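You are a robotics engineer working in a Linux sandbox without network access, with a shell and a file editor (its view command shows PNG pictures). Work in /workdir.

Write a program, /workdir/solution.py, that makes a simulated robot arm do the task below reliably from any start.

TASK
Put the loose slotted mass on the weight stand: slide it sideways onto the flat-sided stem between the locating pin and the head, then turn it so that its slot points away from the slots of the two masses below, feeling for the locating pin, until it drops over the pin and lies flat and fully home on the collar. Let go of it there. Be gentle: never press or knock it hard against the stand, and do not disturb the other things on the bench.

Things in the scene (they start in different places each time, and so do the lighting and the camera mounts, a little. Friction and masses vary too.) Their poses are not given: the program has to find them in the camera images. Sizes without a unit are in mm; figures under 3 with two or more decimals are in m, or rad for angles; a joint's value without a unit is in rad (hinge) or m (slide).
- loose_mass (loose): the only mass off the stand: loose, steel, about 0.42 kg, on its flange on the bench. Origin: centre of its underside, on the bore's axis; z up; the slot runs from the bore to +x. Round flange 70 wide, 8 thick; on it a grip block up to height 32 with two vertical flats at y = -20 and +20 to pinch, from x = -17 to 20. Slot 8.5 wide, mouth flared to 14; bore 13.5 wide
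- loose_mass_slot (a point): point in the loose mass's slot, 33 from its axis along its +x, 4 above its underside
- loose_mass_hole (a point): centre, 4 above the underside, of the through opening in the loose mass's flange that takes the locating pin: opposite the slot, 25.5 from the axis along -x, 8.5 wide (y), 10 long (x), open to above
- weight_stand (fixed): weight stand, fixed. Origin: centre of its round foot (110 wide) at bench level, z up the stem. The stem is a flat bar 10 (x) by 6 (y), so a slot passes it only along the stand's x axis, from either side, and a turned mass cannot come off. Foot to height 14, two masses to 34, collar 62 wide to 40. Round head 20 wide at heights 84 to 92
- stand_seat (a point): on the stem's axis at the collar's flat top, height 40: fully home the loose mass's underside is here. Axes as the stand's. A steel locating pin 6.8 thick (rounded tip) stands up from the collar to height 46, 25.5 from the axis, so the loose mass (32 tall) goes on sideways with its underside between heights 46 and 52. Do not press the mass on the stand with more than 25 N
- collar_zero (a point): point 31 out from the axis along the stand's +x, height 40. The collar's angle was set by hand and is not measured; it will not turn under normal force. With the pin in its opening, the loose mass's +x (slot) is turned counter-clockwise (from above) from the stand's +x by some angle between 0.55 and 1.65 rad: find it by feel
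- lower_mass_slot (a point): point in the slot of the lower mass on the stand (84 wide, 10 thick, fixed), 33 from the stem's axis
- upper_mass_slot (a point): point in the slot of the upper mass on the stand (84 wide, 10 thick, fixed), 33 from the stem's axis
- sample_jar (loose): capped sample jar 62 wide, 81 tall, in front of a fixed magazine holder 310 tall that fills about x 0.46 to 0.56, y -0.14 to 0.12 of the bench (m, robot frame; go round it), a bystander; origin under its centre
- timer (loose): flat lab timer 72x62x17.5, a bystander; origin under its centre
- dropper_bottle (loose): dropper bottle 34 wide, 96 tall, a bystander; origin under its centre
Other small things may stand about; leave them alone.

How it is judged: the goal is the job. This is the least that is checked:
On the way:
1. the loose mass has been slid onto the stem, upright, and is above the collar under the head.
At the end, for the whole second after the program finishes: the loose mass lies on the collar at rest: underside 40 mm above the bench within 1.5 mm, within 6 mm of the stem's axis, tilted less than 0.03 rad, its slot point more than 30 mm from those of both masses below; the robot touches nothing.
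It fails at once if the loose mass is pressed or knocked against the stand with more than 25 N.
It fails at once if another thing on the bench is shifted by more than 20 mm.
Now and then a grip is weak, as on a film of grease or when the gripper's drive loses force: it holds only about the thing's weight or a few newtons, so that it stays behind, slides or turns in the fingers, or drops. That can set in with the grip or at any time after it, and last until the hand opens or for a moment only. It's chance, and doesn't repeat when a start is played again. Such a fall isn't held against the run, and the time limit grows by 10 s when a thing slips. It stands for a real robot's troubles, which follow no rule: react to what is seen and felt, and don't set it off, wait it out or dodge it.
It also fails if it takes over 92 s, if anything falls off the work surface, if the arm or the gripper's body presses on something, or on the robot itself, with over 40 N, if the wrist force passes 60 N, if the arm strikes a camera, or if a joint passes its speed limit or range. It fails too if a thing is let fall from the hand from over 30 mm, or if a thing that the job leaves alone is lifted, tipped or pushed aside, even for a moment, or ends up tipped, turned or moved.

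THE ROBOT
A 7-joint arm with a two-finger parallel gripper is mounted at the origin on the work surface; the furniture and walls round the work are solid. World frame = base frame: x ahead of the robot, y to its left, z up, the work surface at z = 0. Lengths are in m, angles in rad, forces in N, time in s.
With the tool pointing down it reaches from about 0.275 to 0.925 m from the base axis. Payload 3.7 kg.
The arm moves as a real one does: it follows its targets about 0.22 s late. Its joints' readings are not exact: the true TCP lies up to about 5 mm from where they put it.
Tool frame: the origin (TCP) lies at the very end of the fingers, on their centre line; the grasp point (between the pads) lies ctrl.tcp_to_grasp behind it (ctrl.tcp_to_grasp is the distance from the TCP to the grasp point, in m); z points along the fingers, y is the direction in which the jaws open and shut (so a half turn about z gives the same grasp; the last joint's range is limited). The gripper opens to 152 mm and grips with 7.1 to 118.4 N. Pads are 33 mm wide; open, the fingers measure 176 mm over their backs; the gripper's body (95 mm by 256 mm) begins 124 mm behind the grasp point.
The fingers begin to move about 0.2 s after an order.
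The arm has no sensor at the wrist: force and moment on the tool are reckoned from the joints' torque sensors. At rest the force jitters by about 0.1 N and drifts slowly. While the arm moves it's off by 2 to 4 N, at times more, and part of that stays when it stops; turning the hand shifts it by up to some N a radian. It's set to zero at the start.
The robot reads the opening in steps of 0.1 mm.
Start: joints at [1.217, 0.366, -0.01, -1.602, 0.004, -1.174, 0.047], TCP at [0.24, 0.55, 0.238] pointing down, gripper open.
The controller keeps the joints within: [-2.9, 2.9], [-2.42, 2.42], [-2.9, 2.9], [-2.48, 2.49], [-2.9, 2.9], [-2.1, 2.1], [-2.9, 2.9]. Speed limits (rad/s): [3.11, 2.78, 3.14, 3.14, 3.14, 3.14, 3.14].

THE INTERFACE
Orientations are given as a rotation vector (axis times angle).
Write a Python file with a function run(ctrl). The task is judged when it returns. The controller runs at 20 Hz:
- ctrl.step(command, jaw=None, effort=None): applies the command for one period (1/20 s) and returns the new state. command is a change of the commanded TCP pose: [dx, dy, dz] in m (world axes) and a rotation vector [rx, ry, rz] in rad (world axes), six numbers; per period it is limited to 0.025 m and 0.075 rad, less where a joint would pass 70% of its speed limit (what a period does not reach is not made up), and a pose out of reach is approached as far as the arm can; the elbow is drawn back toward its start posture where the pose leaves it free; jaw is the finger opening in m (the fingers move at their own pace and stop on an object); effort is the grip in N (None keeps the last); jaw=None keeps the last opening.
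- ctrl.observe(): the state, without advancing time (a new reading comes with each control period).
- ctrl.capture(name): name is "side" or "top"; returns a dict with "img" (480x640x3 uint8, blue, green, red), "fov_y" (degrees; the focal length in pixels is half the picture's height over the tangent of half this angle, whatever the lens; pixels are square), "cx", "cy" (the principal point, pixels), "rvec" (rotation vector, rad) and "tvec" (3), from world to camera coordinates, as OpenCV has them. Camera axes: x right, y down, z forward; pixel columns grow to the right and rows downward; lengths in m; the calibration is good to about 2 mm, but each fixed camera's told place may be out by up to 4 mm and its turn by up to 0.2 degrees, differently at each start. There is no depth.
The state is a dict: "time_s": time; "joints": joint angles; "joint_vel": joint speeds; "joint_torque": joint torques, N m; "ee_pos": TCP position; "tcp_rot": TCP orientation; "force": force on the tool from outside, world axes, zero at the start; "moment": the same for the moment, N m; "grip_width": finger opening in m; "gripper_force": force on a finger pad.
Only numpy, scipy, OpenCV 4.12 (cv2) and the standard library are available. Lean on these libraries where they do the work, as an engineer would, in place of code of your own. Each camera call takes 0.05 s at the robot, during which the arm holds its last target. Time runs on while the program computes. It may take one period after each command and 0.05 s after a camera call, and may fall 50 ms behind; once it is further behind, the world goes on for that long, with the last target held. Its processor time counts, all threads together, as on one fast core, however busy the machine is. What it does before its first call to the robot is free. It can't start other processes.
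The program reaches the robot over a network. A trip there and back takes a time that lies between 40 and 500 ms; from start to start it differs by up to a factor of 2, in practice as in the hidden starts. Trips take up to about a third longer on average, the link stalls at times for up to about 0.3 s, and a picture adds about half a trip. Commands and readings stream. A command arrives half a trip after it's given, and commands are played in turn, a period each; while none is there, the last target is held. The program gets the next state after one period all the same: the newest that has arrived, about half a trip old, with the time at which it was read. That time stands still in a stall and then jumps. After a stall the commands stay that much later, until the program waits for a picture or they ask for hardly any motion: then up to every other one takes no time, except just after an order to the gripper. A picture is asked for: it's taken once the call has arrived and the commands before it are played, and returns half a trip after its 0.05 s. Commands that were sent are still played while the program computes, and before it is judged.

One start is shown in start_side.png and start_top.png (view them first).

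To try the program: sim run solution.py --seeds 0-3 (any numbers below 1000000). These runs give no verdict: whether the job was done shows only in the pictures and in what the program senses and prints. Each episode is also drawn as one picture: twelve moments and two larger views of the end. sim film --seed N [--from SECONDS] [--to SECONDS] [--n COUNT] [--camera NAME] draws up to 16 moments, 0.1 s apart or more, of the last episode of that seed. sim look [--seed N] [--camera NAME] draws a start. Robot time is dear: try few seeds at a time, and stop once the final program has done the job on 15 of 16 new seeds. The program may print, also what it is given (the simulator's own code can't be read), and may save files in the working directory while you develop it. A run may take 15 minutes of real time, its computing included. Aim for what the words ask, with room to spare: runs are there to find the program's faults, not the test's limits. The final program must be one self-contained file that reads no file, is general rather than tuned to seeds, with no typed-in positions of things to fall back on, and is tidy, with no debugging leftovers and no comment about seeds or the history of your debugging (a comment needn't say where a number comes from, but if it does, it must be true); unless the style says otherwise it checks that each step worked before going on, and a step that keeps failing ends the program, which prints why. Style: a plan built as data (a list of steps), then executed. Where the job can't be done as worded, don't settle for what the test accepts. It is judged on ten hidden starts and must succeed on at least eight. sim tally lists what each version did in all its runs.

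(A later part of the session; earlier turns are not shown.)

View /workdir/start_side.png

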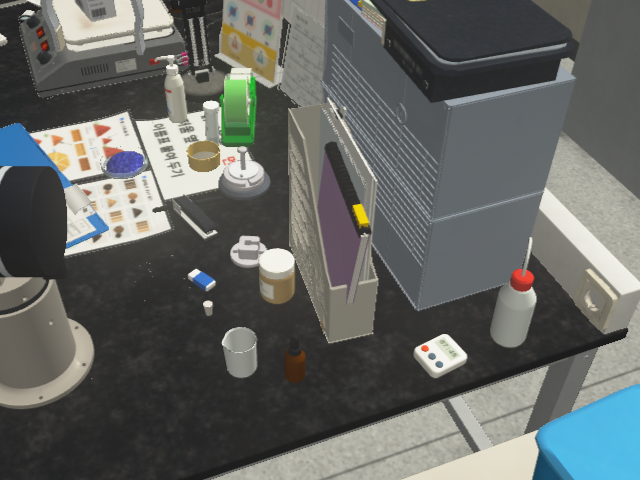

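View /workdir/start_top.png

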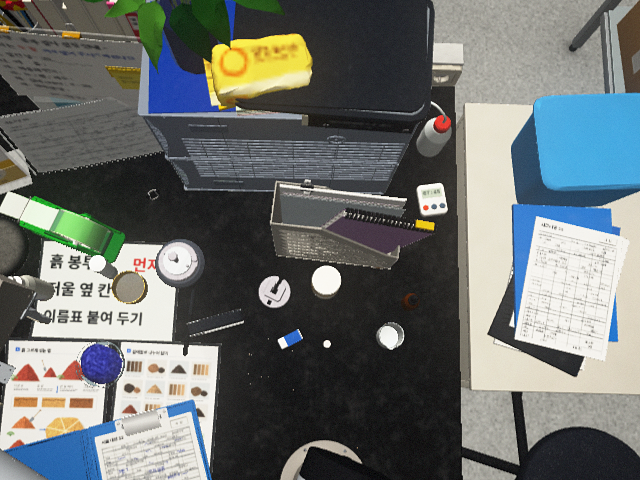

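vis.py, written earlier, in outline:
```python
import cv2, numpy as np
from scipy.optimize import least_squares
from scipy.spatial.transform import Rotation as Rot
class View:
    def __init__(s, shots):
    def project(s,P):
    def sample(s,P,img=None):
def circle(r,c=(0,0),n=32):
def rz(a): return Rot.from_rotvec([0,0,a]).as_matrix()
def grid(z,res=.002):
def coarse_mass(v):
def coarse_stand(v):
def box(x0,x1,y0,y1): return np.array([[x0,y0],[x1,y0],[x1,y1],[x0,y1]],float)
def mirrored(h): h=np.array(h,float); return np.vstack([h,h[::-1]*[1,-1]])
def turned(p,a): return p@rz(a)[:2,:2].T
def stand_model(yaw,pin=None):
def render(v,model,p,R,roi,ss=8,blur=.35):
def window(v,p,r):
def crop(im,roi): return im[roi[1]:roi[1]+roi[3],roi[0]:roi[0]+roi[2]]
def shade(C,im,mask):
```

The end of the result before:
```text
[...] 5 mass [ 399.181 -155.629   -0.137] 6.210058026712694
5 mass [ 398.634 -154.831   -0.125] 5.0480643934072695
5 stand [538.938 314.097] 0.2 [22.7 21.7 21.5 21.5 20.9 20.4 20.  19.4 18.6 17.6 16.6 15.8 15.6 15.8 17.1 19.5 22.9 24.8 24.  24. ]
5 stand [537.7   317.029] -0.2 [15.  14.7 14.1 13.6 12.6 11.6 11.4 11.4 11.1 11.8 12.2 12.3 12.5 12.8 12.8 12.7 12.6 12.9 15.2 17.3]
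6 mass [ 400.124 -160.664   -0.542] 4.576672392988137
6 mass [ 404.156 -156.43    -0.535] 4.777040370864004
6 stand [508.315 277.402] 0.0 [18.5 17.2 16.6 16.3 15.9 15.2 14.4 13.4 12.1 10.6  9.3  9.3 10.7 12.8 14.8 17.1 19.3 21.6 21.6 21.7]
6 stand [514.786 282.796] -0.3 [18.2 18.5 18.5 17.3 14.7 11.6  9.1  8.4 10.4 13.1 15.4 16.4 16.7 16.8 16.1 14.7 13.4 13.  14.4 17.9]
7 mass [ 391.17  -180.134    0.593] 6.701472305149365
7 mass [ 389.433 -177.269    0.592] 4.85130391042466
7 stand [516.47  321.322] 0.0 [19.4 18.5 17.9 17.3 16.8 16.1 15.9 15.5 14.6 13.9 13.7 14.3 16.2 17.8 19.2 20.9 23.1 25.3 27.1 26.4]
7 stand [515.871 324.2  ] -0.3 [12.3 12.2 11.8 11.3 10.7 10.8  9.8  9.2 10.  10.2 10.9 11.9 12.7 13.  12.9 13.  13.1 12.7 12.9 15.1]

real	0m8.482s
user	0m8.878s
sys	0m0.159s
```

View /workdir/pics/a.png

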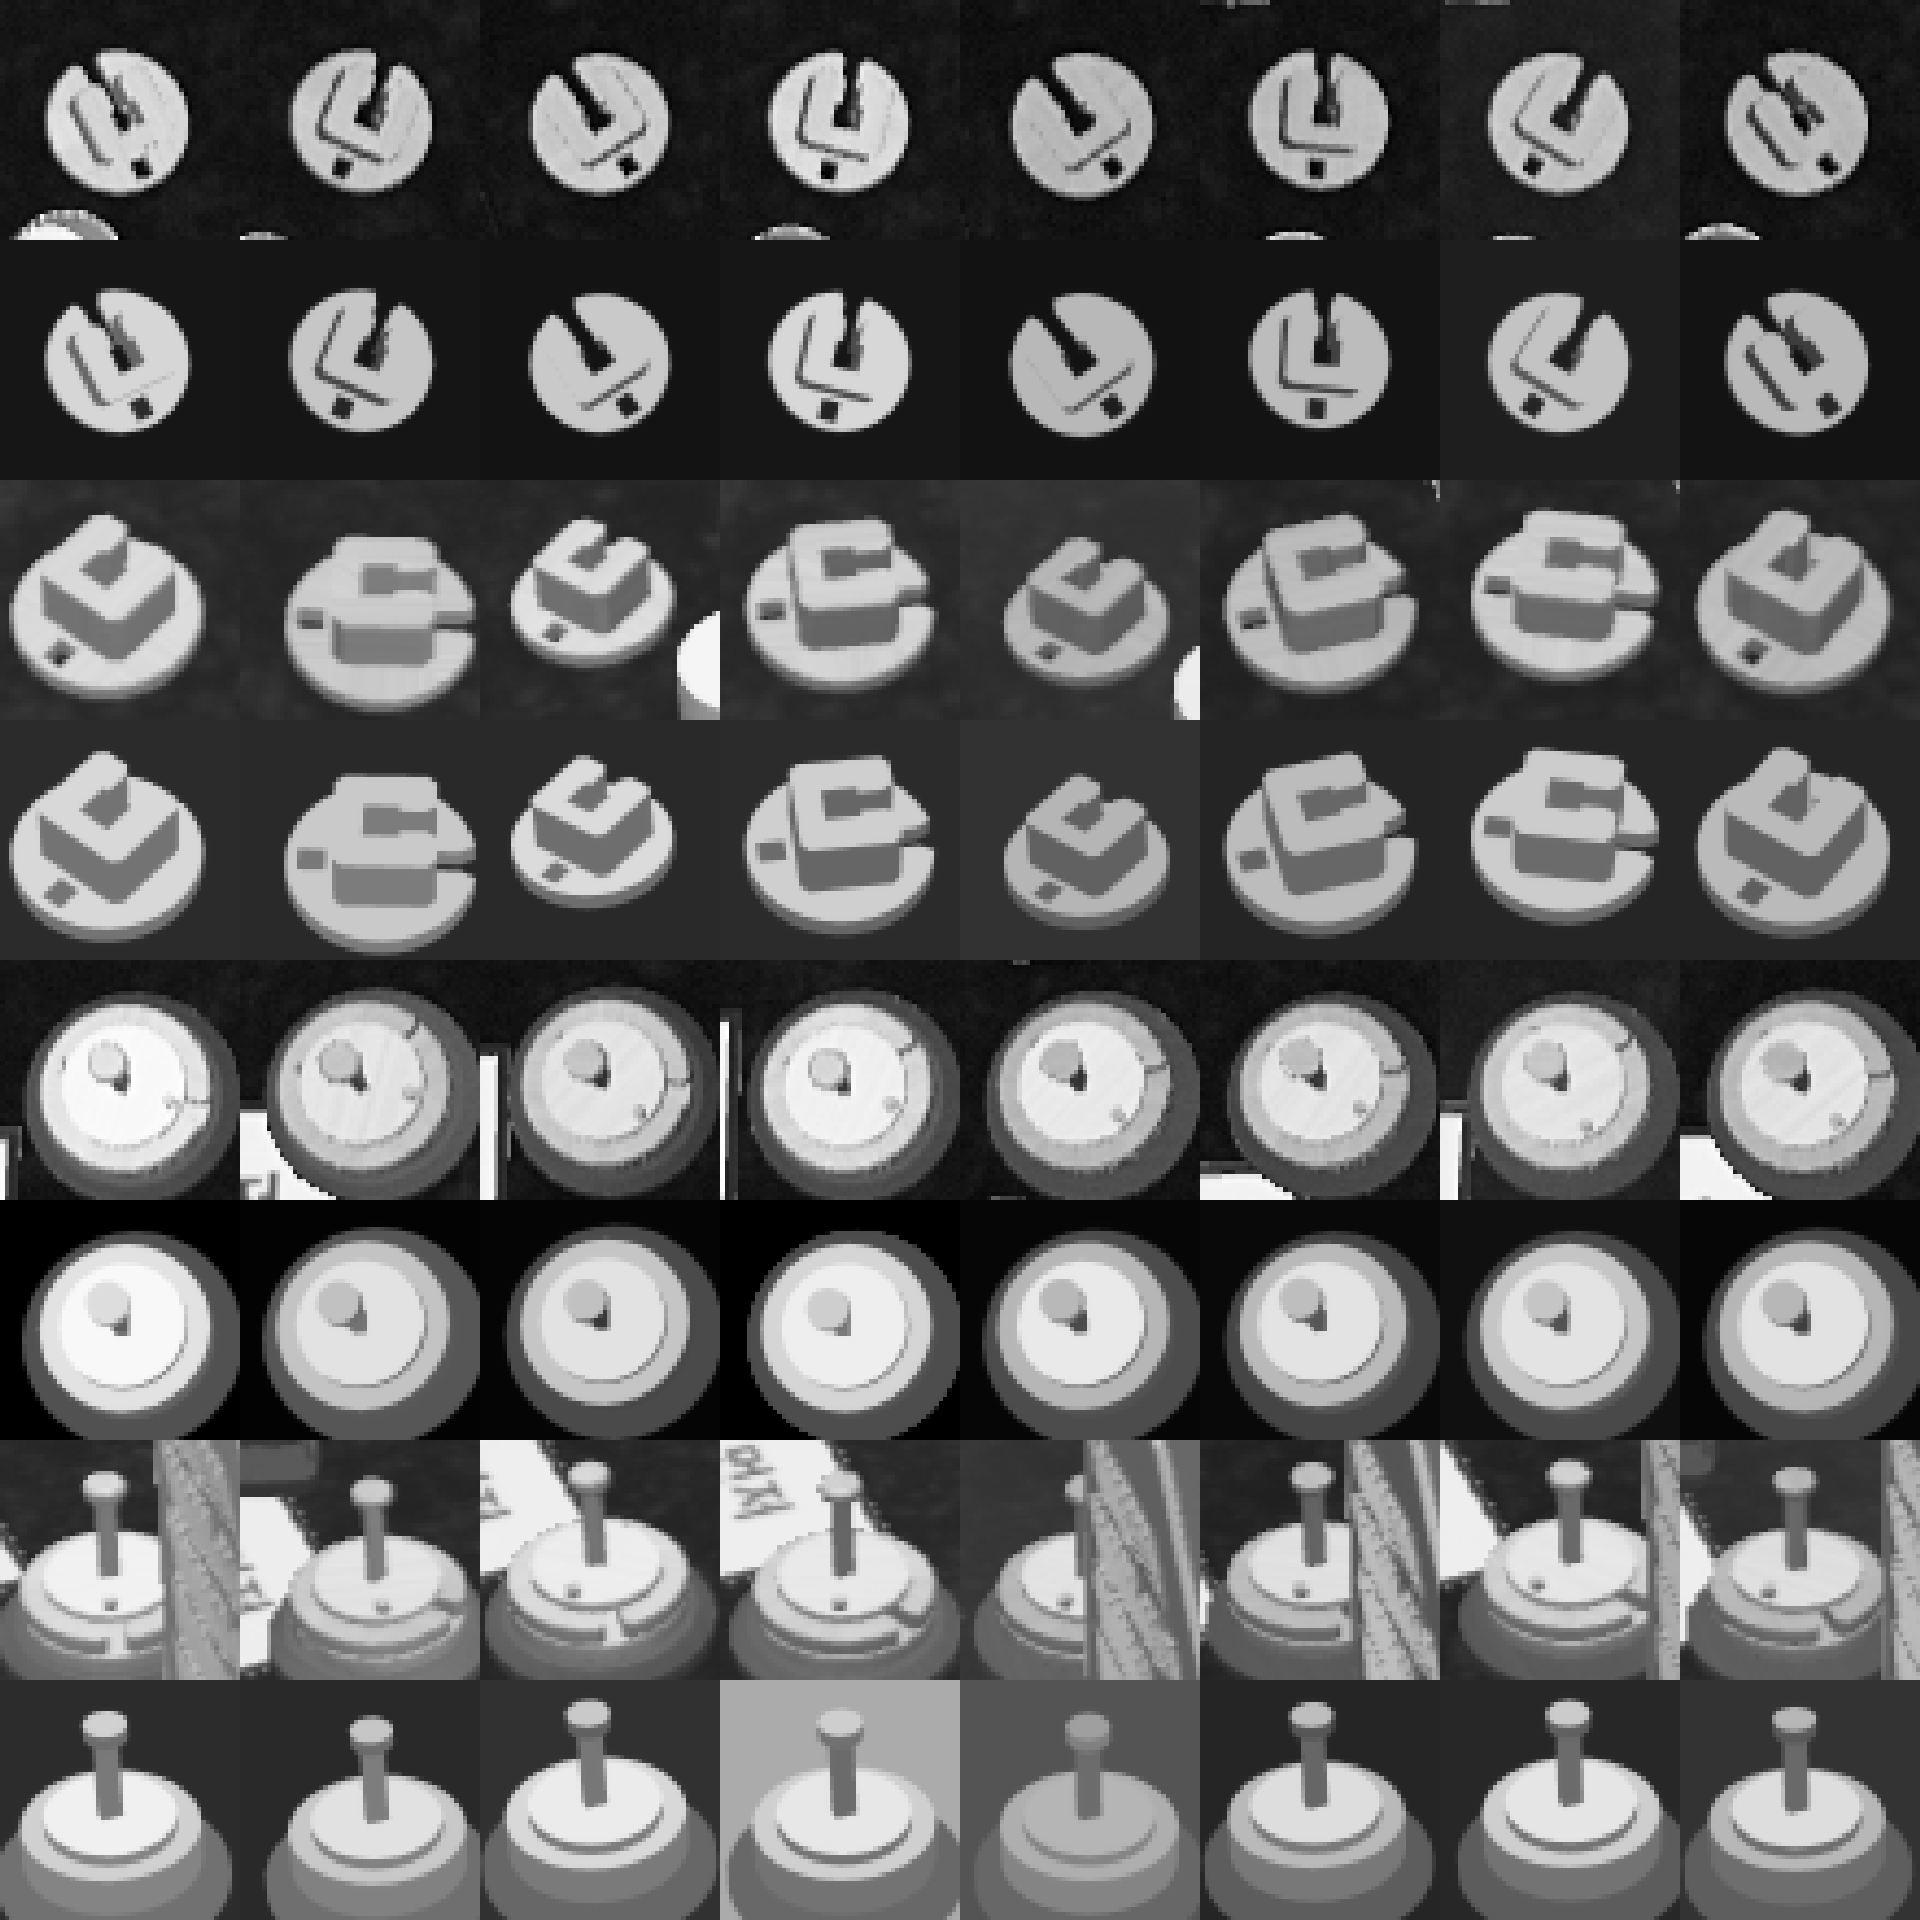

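```bash
cd /workdir; cat vis.py > e1.py; cat >> e1.py <<'E'
import pickle
DOWN=Rot.from_rotvec([np.pi,0,0])
def ori(a,t=0): return Rot.from_euler('ZY',[a,-t])*DOWN
def run(ctrl):
    log=[];shots={}
    s=ctrl.observe(); cur=np.r_[s['ee_pos'],1.159,0.]; tag=['']
    def step(q,**k):
        nonlocal cur
        s=ctrl.step(np.r_[q[:3]-cur[:3],(ori(*q[3:])*ori(*cur[3:]).inv()).as_rotvec()],**k); cur=np.array(q); log.append((tag[0],cur,s)); return s
    def go(q,T,**k):
        a=cur.copy(); n=int(T*20)
        for i in range(1,n+1):
            u=i/n; step(a+(np.array(q)-a)*u**3*(10-15*u+6*u*u),**k)
    def snap(n): shots[n]={c:[ctrl.capture(c)] for c in('top','side')}; shots[n]['s']=ctrl.observe()
    snap('0'); v=View(shots['0']['top']); m=coarse_mass(v); st=coarse_stand(v)
    roi=window(v,[m[1],m[2],.012],20); im=crop(v.grey,roi); mask=np.ones(im.shape,bool)
    x,r=fit(lambda x:shade(render(v,MASS,np.r_[x[:2],0],rz(x[2]),roi),im,mask)[0],m[1:],[.0005,.0005,.02],15)
    try:
        go([.33,.2,.2,0,0],2,jaw=.062); go([.33,-.15,.13,0,0],2); go(cur,.4);snap('a')
        go([.31,-.17,.13,1.3,0],1.7);go(cur,.4);snap('b')
        go([*x[:2],.12,x[2],0],1.3); go([*x[:2],.014,x[2],0],1.5); go(cur,.4); snap('c')
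        tag[0]='close';go(cur,1.2,jaw=0.03,effort=60); snap('d')
        tag[0]='lift';go([*x[:2],.14,x[2],0],1.2);go(cur,.6); tag[0]='carry';go([.34,-.1,.14,0,0],1);go([.34,.27,.14,0,0],2); go([st[1]-.06,st[2],.14,0,0],1)
        go([st[1]-.058,st[2],.066,0,0],1.2);tag[0]='rest';go(cur,.6);snap('e')
        for ax in (0,1):
            for sg in (-1,1):
                tag[0]=f'free{ax}{sg}'
                for i in range(16): step(cur+np.eye(5)[ax]*sg*.0002)
        tag[0]='touch'; f0=step(cur)['force']
        for i in range(140):
            if step(cur-[0,0,.00015,0,0])['force'][2]-f0[2]>7: break
        tag[0]='hold';go(cur,.8);snap('f'); tag[0]='up'; go(cur+[0,0,.01,0,0],1);go(cur,.5)
        tag[0]='turn'; go(cur+[0,0,0,1.2,0],2);go(cur,.5);snap('g')
    finally: pickle.dump((log,shots),open('data/e1.pkl','wb'))
E
sim run e1.py --seeds 0; python3 - <<'E'
from vis import *
import pickle
np.set_printoptions(suppress=True,precision=2,linewidth=200)
log,sh=pickle.load(open('data/e1.pkl','rb'))
for i,(t,c,s) in enumerate(log):
    if t and i%(2 if t not in('carry','lift') else 8)==0: print(t,round(s['time_s'],2),c[:3]*1e3,(s['ee_pos']-c[:3])*1e3,s['force'],s['moment'],round(s['grip_width']*1e3,1),round(s['gripper_force']))
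cv2.imwrite('pics/a.png',np.vstack([np.hstack([sh[k][c][0]['img'] for k in ks]) for ks,c in (('abc','side'),('efg','side'),('ace','top'))]))
E
```

View /workdir/pics/a.png

```text
seed 0: stopped at 12.66 s: the force at the wrist passed 60 N (12.66 s, 0.13 s of it while the program computed)
  peaks (forces smoothed over 0.04 s; joint_speed as a share of its limit): {'wrist_N': 60.13, 'joint_speed': 0.43}
seed 0 drawn, picture: /workdir/pics/film_9_0.png
1 run
close 11.6 [ 388.   -166.07   14.  ] [0.56 1.16 0.73] [ 3.22 -2.49 -2.02] [-0.51 -0.55 -0.14] 62.0 0
close 11.69 [ 388.   -166.07   14.  ] [0.55 1.17 0.73] [ 3.29 -2.54 -2.  ] [-0.53 -0.57 -0.15] 62.0 0
close 11.79 [ 388.   -166.07   14.  ] [0.43 0.79 0.76] [ 3.91 -2.81 -2.01] [-0.56 -0.66 -0.17] 62.0 0
close 11.9 [ 388.   -166.07   14.  ] [0.32 0.64 0.72] [ 4.87 -2.92 -2.25] [-0.59 -0.83 -0.22] 57.1 0
close 11.98 [ 388.   -166.07   14.  ] [0.06 0.9  0.61] [0.63 3.31 1.09] [ 0.62  0.04 -0.26] 41.1 2
close 12.09 [ 388.   -166.07   14.  ] [0.08 0.84 0.57] [ 2.87 -0.21 11.24] [ 0.31 -0.24 -0.23] 39.7 60
close 12.2 [ 388.   -166.07   14.  ] [0.08 0.83 0.55] [ 0.79  1.92 20.84] [ 0.85  0.32 -0.23] 39.7 60
close 12.29 [ 388.   -166.07   14.  ] [0.08 0.83 0.53] [-1.23  3.74 28.57] [ 1.3   0.82 -0.22] 39.7 60
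close 12.4 [ 388.   -166.07   14.  ] [0.08 0.83 0.51] [-3.45  5.62 37.8 ] [ 1.8   1.41 -0.21] 39.7 60
close 12.5 [ 388.   -166.07   14.  ] [0.09 0.82 0.49] [-4.57  7.32 46.  ] [ 2.23  1.79 -0.24] 39.7 60
close 12.6 [ 388.   -166.07   14.  ] [0.09 0.82 0.47] [-6.21  9.13 53.96] [ 2.69  2.27 -0.24] 39.7 60
Traceback (most recent call last):
  File "<stdin>", line 7, in <module>
KeyError: 'e'
```

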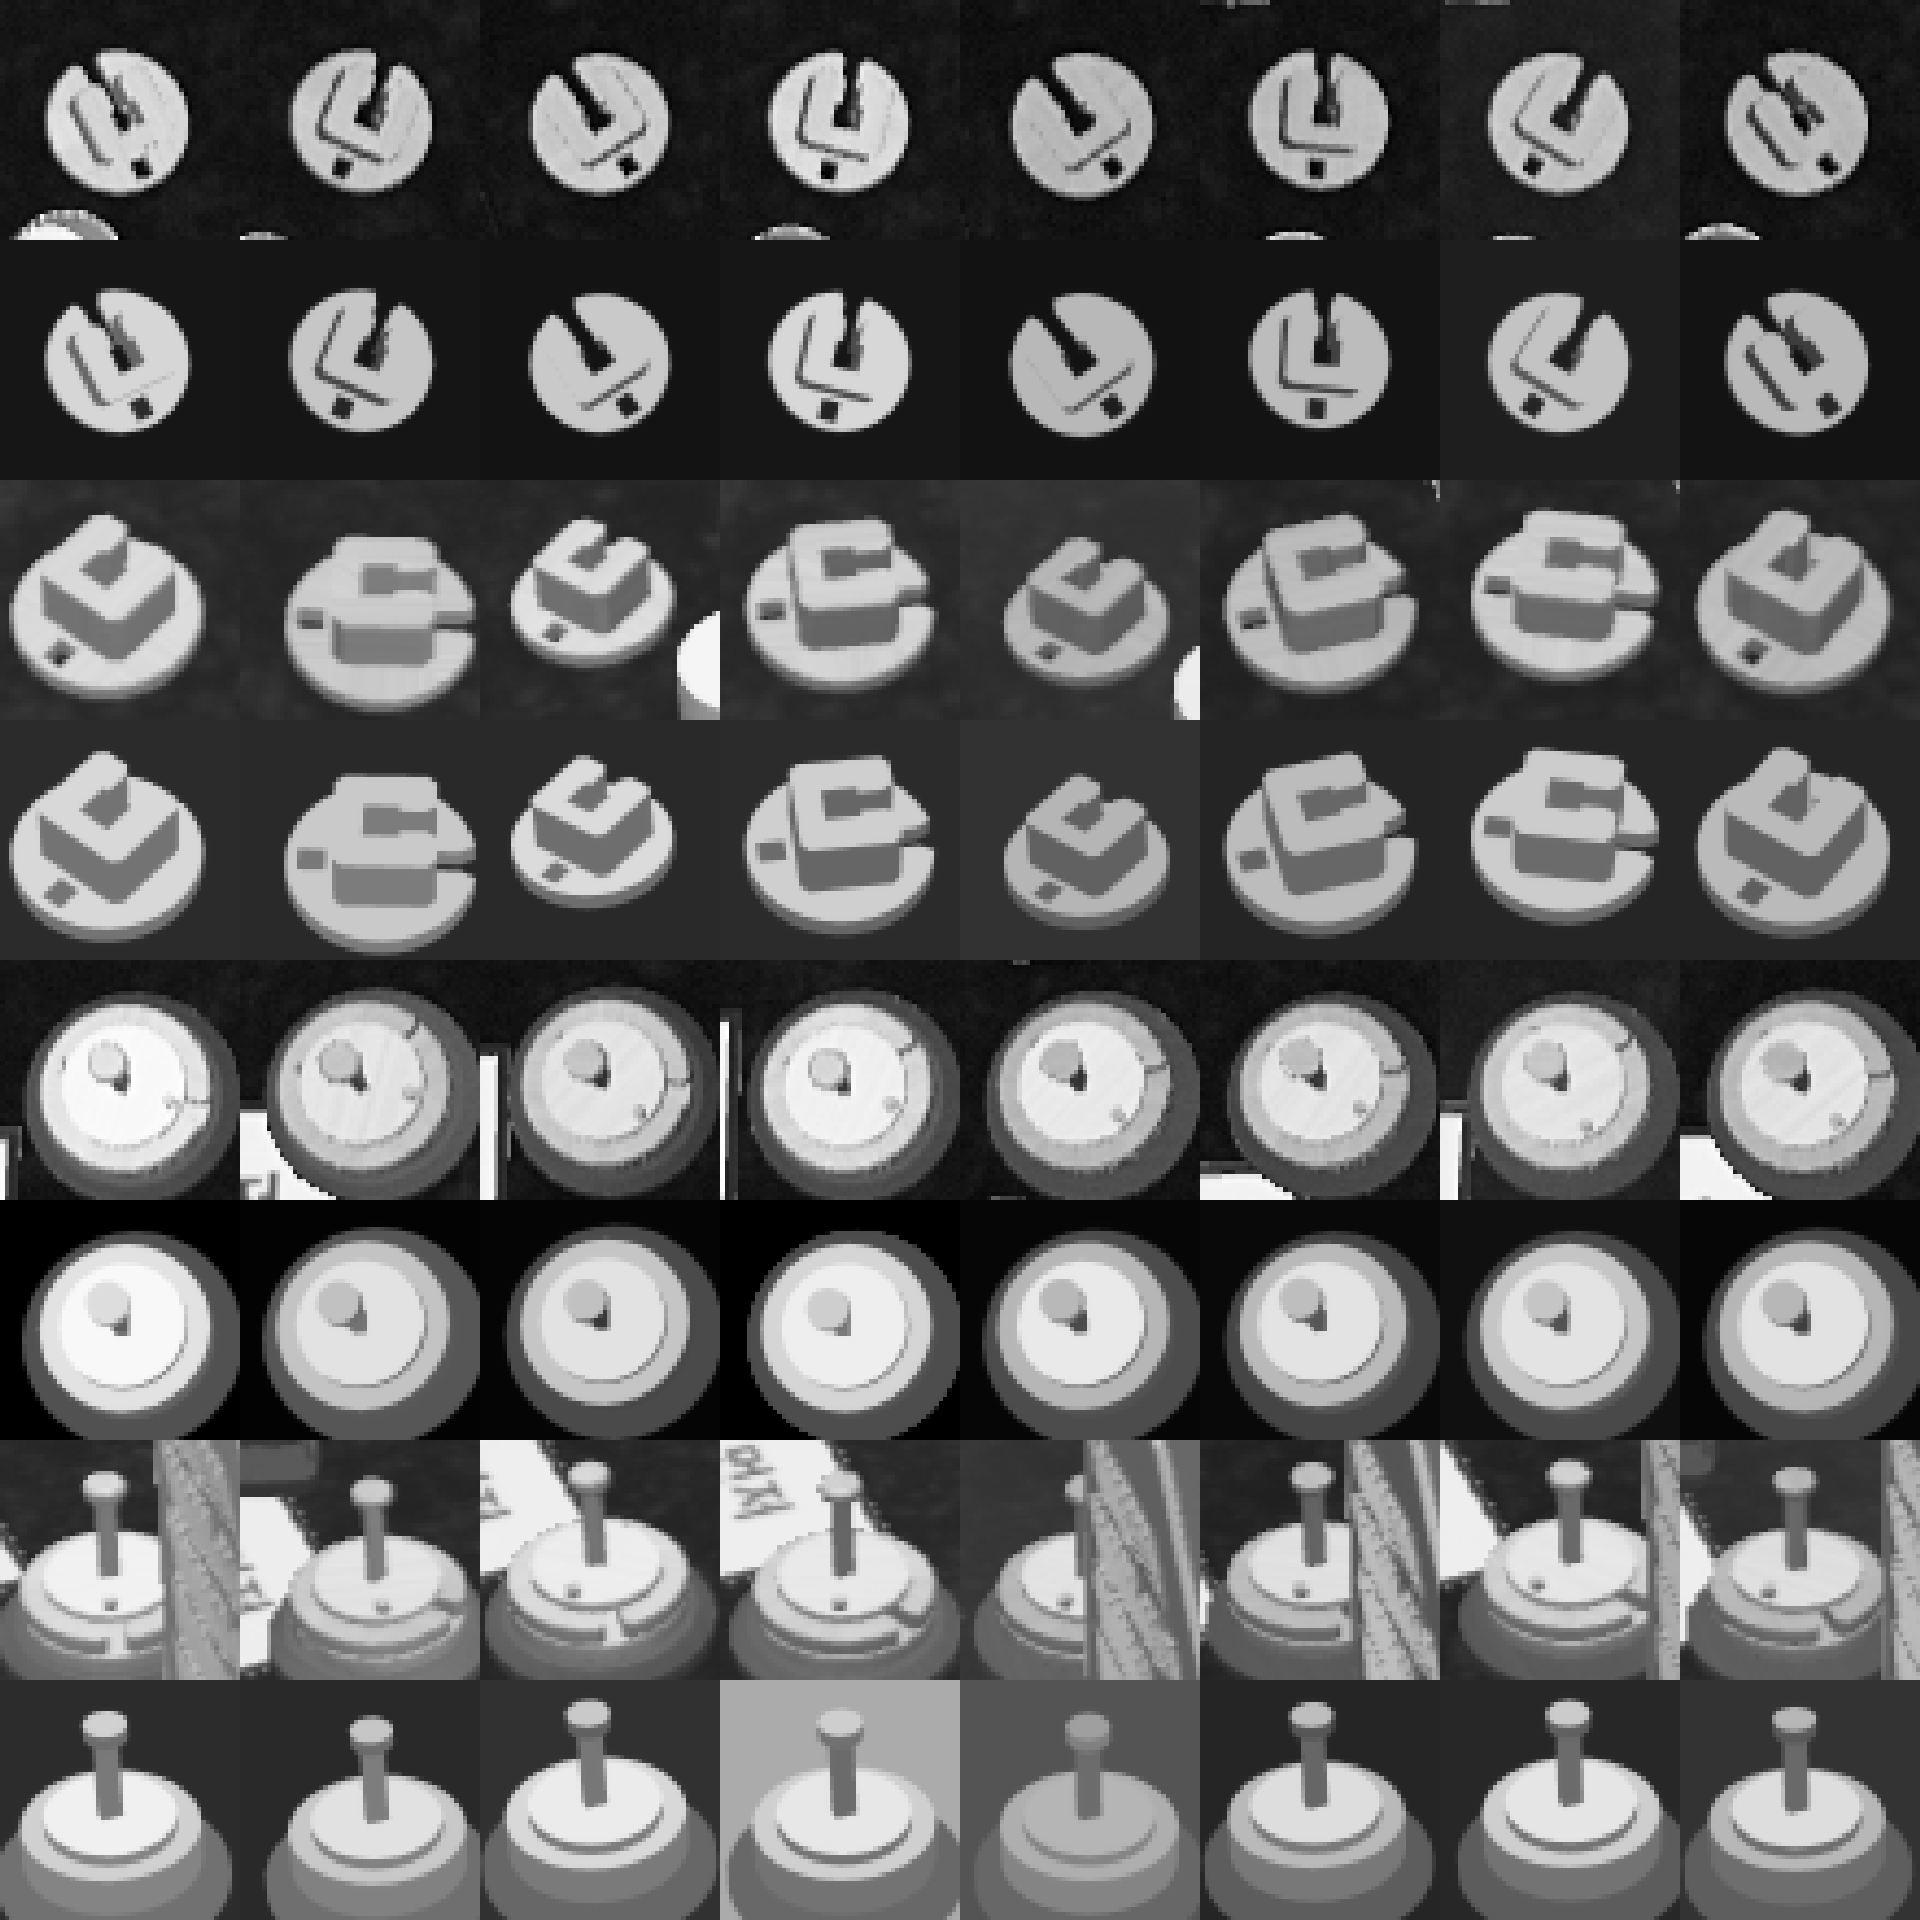

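```bash
cd /workdir; python3 - <<'E'
from vis import *
import pickle
np.set_printoptions(suppress=True,precision=2,linewidth=200)
log,sh=pickle.load(open('data/e1.pkl','rb'))
for i,(t,c,s) in enumerate(log):
    if i>165 or i%3==0: print(t,round(s['time_s'],2),c[:3]*1e3,(s['ee_pos']-c[:3])*1e3,s['force'],s['moment'],round(s['grip_width']*1e3,1),round(s['gripper_force']))
cv2.imwrite('pics/a.png',np.vstack([np.hstack([sh[k][c][0]['img'] for k in ks]) for ks,c in (('abc','side'),('abc','top'))]))
E
```

View /workdir/pics/a.png

```text
 0.57 [239.89 549.36 237.75] [-0.01  0.05  0.01] [-0.15 -0.35 -0.07] [-0.05  0.02  0.02] 152.5 0
 0.72 [240.64 546.42 237.44] [-0.77  2.99  0.32] [-0.1  -0.26 -0.09] [-0.05  0.01  0.01] 152.5 0
 0.87 [243.52 535.26 236.23] [-3.65 14.15  1.53] [-0.05 -0.27 -0.2 ] [-0.04  0.    0.01] 148.8 0
 1.02 [249.2  513.24 233.85] [-9.35 34.82  3.2 ] [-0.66  1.12 -0.72] [ 0.13  0.06 -0.02] 118.8 0
 1.17 [257.69 480.34 230.29] [-14.96  56.5    4.79] [-1.28  1.79 -0.22] [0.26 0.21 0.  ] 85.1 0
 1.31 [268.48 438.49 225.77] [-21.59  79.46   8.49] [-1.32  2.1  -1.01] [ 0.26  0.13 -0.01] 63.7 0
 1.47 [280.72 391.06 220.65] [-25.13  95.83  11.05] [ 0.22  1.32 -0.41] [ 0.15 -0.06 -0.03] 62.1 0
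 1.62 [293.33 342.17 215.36] [-27.18 105.66  12.36] [ 2.84 -0.51  0.39] [-0.13 -0.49 -0.1 ] 62.0 0
 1.77 [305.2  296.16 210.39] [-26.78 106.16  12.75] [ 3.25 -0.81 -1.83] [-0.27 -0.59 -0.13] 62.0 0
 1.92 [315.3  256.98 206.16] [-24.16  97.39  12.06] [ 5.08 -1.32 -0.91] [-0.26 -0.84 -0.22] 62.0 0
 2.07 [322.89 227.58 202.98] [-19.77  80.66  10.35] [ 3.78 -4.16 -2.46] [-0.77 -0.63 -0.15] 62.0 0
 2.21 [327.6 209.3 201. ] [-14.82  60.63   8.14] [ 2.96 -3.79 -0.98] [-0.65 -0.51 -0.16] 62.0 0
 2.37 [329.66 201.31 200.14] [-8.35 35.14  5.07] [ 5.53 -7.12 -2.06] [-1.26 -0.92 -0.32] 62.0 0
 2.52 [330. 200. 200.] [-3.48 15.6   2.5 ] [ 6.59 -6.61 -0.24] [-1.08 -1.1  -0.38] 62.0 0
 2.66 [330.   198.68 199.74] [-1.12  6.85  1.43] [ 5.53 -6.32 -1.15] [-1.11 -0.91 -0.34] 62.0 0
 2.82 [330.   190.69 198.14] [0.22 9.27 2.62] [ 5.96 -6.92 -0.37] [-1.16 -0.98 -0.36] 62.0 0
 2.97 [330.   172.38 194.48] [-0.26 26.79  5.74] [ 6.92 -4.97 -0.38] [-0.92 -1.17 -0.4 ] 62.0 0
 3.12 [330.   142.92 188.58] [-0.03 49.15 10.17] [ 6.17 -4.86 -1.33] [-0.95 -1.01 -0.37] 62.0 0
 3.26 [330.   103.68 180.74] [-0.38 74.69 14.9 ] [ 5.98 -3.47 -0.6 ] [-0.73 -1.   -0.35] 62.0 0
 3.42 [330.    57.59 171.52] [-0.1  93.79 18.6 ] [ 5.98 -5.41 -1.61] [-1.07 -1.   -0.37] 62.0 0
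 3.56 [330.     8.62 161.72] [  0.65 108.41  21.69] [ 6.64 -6.71 -1.07] [-1.23 -1.09 -0.42] 62.0 0
 3.72 [330.   -38.9  152.22] [  2.08 108.91  22.52] [ 6.01 -5.82 -3.19] [-1.16 -0.98 -0.38] 62.0 0
 3.87 [330.   -80.81 143.84] [  4.   102.15  24.01] [ 5.4  -4.79 -1.68] [-0.91 -0.85 -0.32] 62.0 0
 4.01 [ 330.   -113.77  137.25] [ 4.1  90.63 21.94] [ 6.65 -5.87 -1.46] [-1.07 -1.07 -0.4 ] 62.0 0
 4.17 [ 330.   -135.82  132.84] [ 0.67 67.48 15.77] [ 5.46 -6.1  -1.81] [-1.04 -0.87 -0.31] 62.0 0
 4.32 [ 330.  -147.   130.6] [-4.87 44.66  9.02] [ 4.17 -5.02 -1.82] [-0.9  -0.69 -0.26] 62.0 0
 4.46 [ 330.   -149.95  130.01] [-6.66 21.72  5.3 ] [ 7.04 -7.79  0.61] [-1.21 -1.21 -0.43] 62.0 0
 4.62 [ 330. -150.  130.] [-7.41  6.4   2.41] [ 3.24 -6.64 -0.84] [-1.07 -0.57 -0.26] 62.0 0
 4.77 [ 330. -150.  130.] [-4.08  1.73  1.59] [ 5.96 -6.82 -1.48] [-1.19 -0.99 -0.37] 62.0 0
 4.92 [ 330. -150.  130.] [-1.09  1.81  0.91] [ 6.29 -5.74 -1.23] [-1.04 -1.02 -0.37] 62.0 0
 5.51 [ 329.88 -150.12  130.  ] [1.65 0.08 0.33] [ 5.87 -6.65 -1.54] [-1.19 -0.97 -0.37] 62.0 0
 5.66 [ 329.17 -150.83  130.  ] [3.03 0.51 1.32] [ 5.57 -6.56 -1.14] [-1.17 -0.92 -0.36] 62.0 0
 5.81 [ 327.61 -152.39  130.  ] [4.78 1.86 1.62] [ 5.55 -4.49 -1.72] [-0.85 -0.89 -0.33] 62.0 0
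 5.96 [ 325.2 -154.8  130. ] [5.1  4.03 1.11] [ 6.09 -6.94 -0.16] [-1.2  -1.03 -0.38] 62.0 0
 6.1 [ 322.19 -157.81  130.  ] [6.69 5.63 1.09] [ 5.46 -3.12 -1.61] [-0.62 -0.89 -0.29] 62.0 0
 6.25 [ 318.9 -161.1  130. ] [7.75 6.66 1.11] [ 4.92 -2.33 -1.  ] [-0.43 -0.83 -0.24] 62.0 0
 6.41 [ 315.75 -164.25  130.  ] [7.89 6.77 1.15] [ 3.86 -2.92 -0.62] [-0.52 -0.65 -0.16] 62.0 0
 6.56 [ 313.11 -166.89  130.  ] [7.46 6.3  1.19] [ 1.82 -0.91 -1.5 ] [-0.18 -0.35 -0.08] 62.0 0
 6.71 [ 311.25 -168.75  130.  ] [6.29 5.09 1.21] [ 2.57  0.64 -0.81] [ 0.09 -0.43 -0.12] 62.0 0
 6.86 [ 310.27 -169.73  130.  ] [4.63 3.39 1.23] [ 0.    1.75 -0.18] [ 0.31  0.01 -0.06] 62.0 0
 7.0 [ 310. -170.  130.] [3.03 1.77 1.25] [-1.62  0.45 -2.39] [0.01 0.2  0.03] 62.0 0
 7.16 [ 310. -170.  130.] [1.81 0.54 1.25] [-1.24  0.42  0.39] [0.08 0.25 0.02] 62.0 0
 7.31 [ 310. -170.  130.] [1.11 0.21 1.1 ] [-0.87 -0.59 -1.96] [-0.14  0.1   0.05] 62.0 0
 7.44 [ 310. -170.  130.] [0.63 0.31 0.88] [-1.09 -0.85 -1.98] [-0.19  0.12  0.06] 62.0 0
 8.05 [ 311.   -169.95  129.87] [-0.72  0.38  0.85] [ 0.58  1.35 -1.67] [ 0.19 -0.14 -0.07] 62.0 0
 8.2 [ 316.57 -169.67  129.16] [-6.28  0.11  1.55] [ 0.5   1.12 -1.46] [ 0.16 -0.12 -0.06] 62.0 0
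 8.34 [ 327.88 -169.1   127.71] [-17.45  -0.31   2.99] [-1.48 -0.14  0.7 ] [-0.01  0.29  0.06] 62.0 0
 8.5 [ 343.4  -168.32  125.72] [-32.43  -1.24   4.69] [-1.42  2.   -0.91] [ 0.32  0.16 -0.06] 62.0 0
 8.65 [ 360.08 -167.48  123.58] [-39.08  -2.56   6.  ] [-1.51 -0.33  0.01] [0.03 0.23 0.03] 62.0 0
 8.79 [ 374.48 -166.75  121.73] [-39.01  -2.27   6.05] [-0.16  0.38 -1.2 ] [ 0.04  0.03 -0.01] 62.0 0
 8.95 [ 383.93 -166.28  120.52] [-31.28  -2.28   5.02] [ 1.   -2.6  -0.84] [-0.45 -0.19  0.01] 62.0 0
 9.1 [ 387.69 -166.09  120.04] [-20.4   -2.15   3.56] [ 3.75 -1.45 -2.46] [-0.34 -0.65 -0.14] 62.0 0
 9.25 [ 388.   -166.07  119.96] [-9.88 -2.06  2.24] [ 4.54 -2.49 -0.22] [-0.42 -0.73 -0.17] 62.0 0
 9.4 [ 388.   -166.07  117.96] [-4.39 -2.08  3.58] [ 2.7  -3.36 -1.88] [-0.63 -0.47 -0.13] 62.0 0
 9.54 [ 388.   -166.07  110.81] [-1.94 -1.79 10.68] [ 4.73 -3.79 -1.18] [-0.69 -0.78 -0.2 ] 62.0 0
 9.7 [ 388.   -166.07   97.75] [-2.   -1.5  21.81] [ 4.29 -5.13 -0.87] [-0.9  -0.73 -0.19] 62.0 0
 9.75 [ 388.   -166.07   92.27] [-2.03 -0.81 26.19] [ 3.16 -4.38 -0.51] [-0.77 -0.6  -0.19] 62.0 0
 9.79 [ 388.   -166.07   86.35] [-0.63 -0.2  30.91] [ 3.22 -3.06 -0.22] [-0.55 -0.59 -0.17] 62.0 0
 9.84 [ 388.   -166.07   80.09] [ 2.46  0.23 35.35] [ 4.84 -1.94  0.89] [-0.33 -0.81 -0.21] 62.0 0
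 9.9 [ 388.   -166.07   73.61] [ 5.25  0.35 38.6 ] [ 5.32 -3.36  2.12] [-0.52 -0.81 -0.17] 62.0 0
 9.93 [ 388.   -166.07   67.  ] [ 5.51  0.57 42.54] [ 3.95 -3.59  0.87] [-0.62 -0.62 -0.13] 62.0 0
 10.0 [ 388.   -166.07   60.39] [ 4.49  1.01 42.63] [ 3.4  -3.02 -1.38] [-0.61 -0.56 -0.13] 62.0 0
 10.04 [ 388.   -166.07   53.91] [ 3.63  1.11 44.52] [ 4.3  -1.44  0.04] [-0.26 -0.72 -0.21] 62.0 0
 10.08 [ 388.   -166.07   47.65] [ 2.89  1.09 45.94] [ 4.3  -0.93  0.29] [-0.16 -0.71 -0.21] 62.0 0
 10.14 [ 388.   -166.07   41.73] [ 2.12  0.94 44.74] [ 4.71 -2.77 -0.69] [-0.51 -0.8  -0.21] 62.0 0
 10.19 [ 388.   -166.07   36.25] [ 1.68  0.8  43.95] [ 3.42 -3.2  -0.29] [-0.58 -0.58 -0.15] 62.0 0
 10.25 [ 388.   -166.07   31.29] [ 1.47  0.64 41.48] [ 4.46 -2.99 -0.54] [-0.54 -0.78 -0.21] 62.0 0
 10.3 [ 388.   -166.07   26.92] [ 1.39  0.56 39.43] [ 5.32 -2.45  0.42] [-0.38 -0.89 -0.24] 62.0 0
 10.35 [ 388.   -166.07   23.19] [ 1.31  0.51 36.77] [ 3.52 -3.79 -0.3 ] [-0.63 -0.58 -0.14] 62.0 0
 10.39 [ 388.   -166.07   20.14] [ 1.24  0.5  34.59] [ 3.97 -1.3  -2.53] [-0.33 -0.68 -0.18] 62.0 0
 10.44 [ 388.   -166.07   17.76] [ 1.13  0.51 30.89] [ 3.91 -1.66 -1.31] [-0.35 -0.66 -0.18] 62.0 0
 10.5 [ 388.   -166.07   16.04] [ 1.    0.52 25.92] [ 3.6  -2.94 -0.64] [-0.51 -0.59 -0.15] 62.0 0
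 10.54 [ 388.   -166.07   14.91] [ 0.87  0.54 22.62] [ 4.24 -3.05 -0.57] [-0.52 -0.69 -0.18] 62.0 0
 10.6 [ 388.   -166.07   14.28] [ 0.62  0.58 17.65] [ 4.61 -3.3  -0.57] [-0.56 -0.75 -0.2 ] 62.0 0
 10.65 [ 388.   -166.07   14.04] [ 0.43  0.59 13.76] [ 5.08 -3.49 -0.72] [-0.6  -0.84 -0.22] 62.0 0
 10.7 [ 388.   -166.07   14.  ] [ 0.3   0.58 10.31] [ 4.68 -1.95  0.15] [-0.29 -0.77 -0.21] 62.0 0
 10.74 [ 388.   -166.07   14.  ] [0.22 0.55 7.91] [ 4.06 -1.61 -1.07] [-0.29 -0.68 -0.18] 62.0 0
 10.8 [ 388.   -166.07   14.  ] [0.18 0.52 5.29] [ 4.55 -2.65 -0.66] [-0.45 -0.77 -0.2 ] 62.0 0
 10.84 [ 388.   -166.07   14.  ] [0.18 0.49 3.92] [ 4.21 -2.01  0.58] [-0.29 -0.7  -0.19] 62.0 0
 10.89 [ 388.   -166.07   14.  ] [0.22 0.45 2.77] [ 4.14 -2.17 -0.17] [-0.35 -0.69 -0.18] 62.0 0
 10.95 [ 388.   -166.07   14.  ] [0.3  0.41 1.96] [ 4.66 -2.15 -2.21] [-0.45 -0.79 -0.21] 62.0 0
 11.0 [ 388.   -166.07   14.  ] [0.4  0.41 1.59] [ 5.01 -2.15 -2.51] [-0.47 -0.85 -0.23] 62.0 0
 11.04 [ 388.   -166.07   14.  ] [0.48 0.44 1.41] [ 4.82 -2.69 -1.83] [-0.54 -0.82 -0.21] 62.0 0
 11.08 [ 388.   -166.07   14.  ] [0.55 0.49 1.3 ] [ 4.36 -2.81 -2.24] [-0.57 -0.73 -0.19] 62.0 0
close 11.6 [ 388.   -166.07   14.  ] [0.56 1.16 0.73] [ 3.22 -2.49 -2.02] [-0.51 -0.55 -0.14] 62.0 0
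close 11.64 [ 388.   -166.07   14.  ] [0.56 1.16 0.73] [ 3.09 -2.47 -1.95] [-0.51 -0.53 -0.14] 62.0 0
close 11.69 [ 388.   -166.07   14.  ] [0.55 1.17 0.73] [ 3.29 -2.54 -2.  ] [-0.53 -0.57 -0.15] 62.0 0
close 11.74 [ 388.   -166.07   14.  ] [0.51 1.02 0.74] [ 3.35 -3.29 -1.89] [-0.64 -0.56 -0.14] 62.0 0
close 11.79 [ 388.   -166.07   14.  ] [0.43 0.79 0.76] [ 3.91 -2.81 -2.01] [-0.56 -0.66 -0.17] 62.0 0
close 11.85 [ 388.   -166.07   14.  ] [0.38 0.68 0.75] [ 4.13 -2.97 -2.09] [-0.6  -0.71 -0.19] 62.0 0
close 11.9 [ 388.   -166.07   14.  ] [0.32 0.64 0.72] [ 4.87 -2.92 -2.25] [-0.59 -0.83 -0.22] 57.1 0
close 11.95 [ 388.   -166.07   14.  ] [0.26 0.62 0.69] [ 5.27 -2.67 -2.24] [-0.54 -0.89 -0.25] 48.0 0
close 11.98 [ 388.   -166.07   14.  ] [0.06 0.9  0.61] [0.63 3.31 1.09] [ 0.62  0.04 -0.26] 41.1 2
close 12.04 [ 388.   -166.07   14.  ] [0.08 0.84 0.58] [ 3.66 -0.91  7.13] [ 0.17 -0.48 -0.25] 39.7 60
close 12.09 [ 388.   -166.07   14.  ] [0.08 0.84 0.57] [ 2.87 -0.21 11.24] [ 0.31 -0.24 -0.23] 39.7 60
close 12.15 [ 388.   -166.07   14.  ] [0.08 0.84 0.56] [ 1.92  0.88 16.57] [ 0.6   0.03 -0.25] 39.7 60
close 12.2 [ 388.   -166.07   14.  ] [0.08 0.83 0.55] [ 0.79  1.92 20.84] [ 0.85  0.32 -0.23] 39.7 60
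close 12.24 [ 388.   -166.07   14.  ] [0.08 0.83 0.54] [-0.06  2.69 24.47] [ 1.05  0.54 -0.23] 39.7 60
close 12.29 [ 388.   -166.07   14.  ] [0.08 0.83 0.53] [-1.23  3.74 28.57] [ 1.3   0.82 -0.22] 39.7 60
close 12.35 [ 388.   -166.07   14.  ] [0.08 0.83 0.52] [-2.34  4.91 33.72] [ 1.61  1.14 -0.22] 39.7 60
close 12.4 [ 388.   -166.07   14.  ] [0.08 0.83 0.51] [-3.45  5.62 37.8 ] [ 1.8   1.41 -0.21] 39.7 60
close 12.43 [ 388.   -166.07   14.  ] [0.09 0.83 0.5 ] [-3.86  6.24 40.36] [ 1.94  1.54 -0.22] 39.7 60
close 12.5 [ 388.   -166.07   14.  ] [0.09 0.82 0.49] [-4.57  7.32 46.  ] [ 2.23  1.79 -0.24] 39.7 60
close 12.55 [ 388.   -166.07   14.  ] [0.09 0.82 0.48] [-5.5   8.19 50.05] [ 2.46  2.04 -0.24] 39.7 60
close 12.6 [ 388.   -166.07   14.  ] [0.09 0.82 0.47] [-6.21  9.13 53.96] [ 2.69  2.27 -0.24] 39.7 60
```

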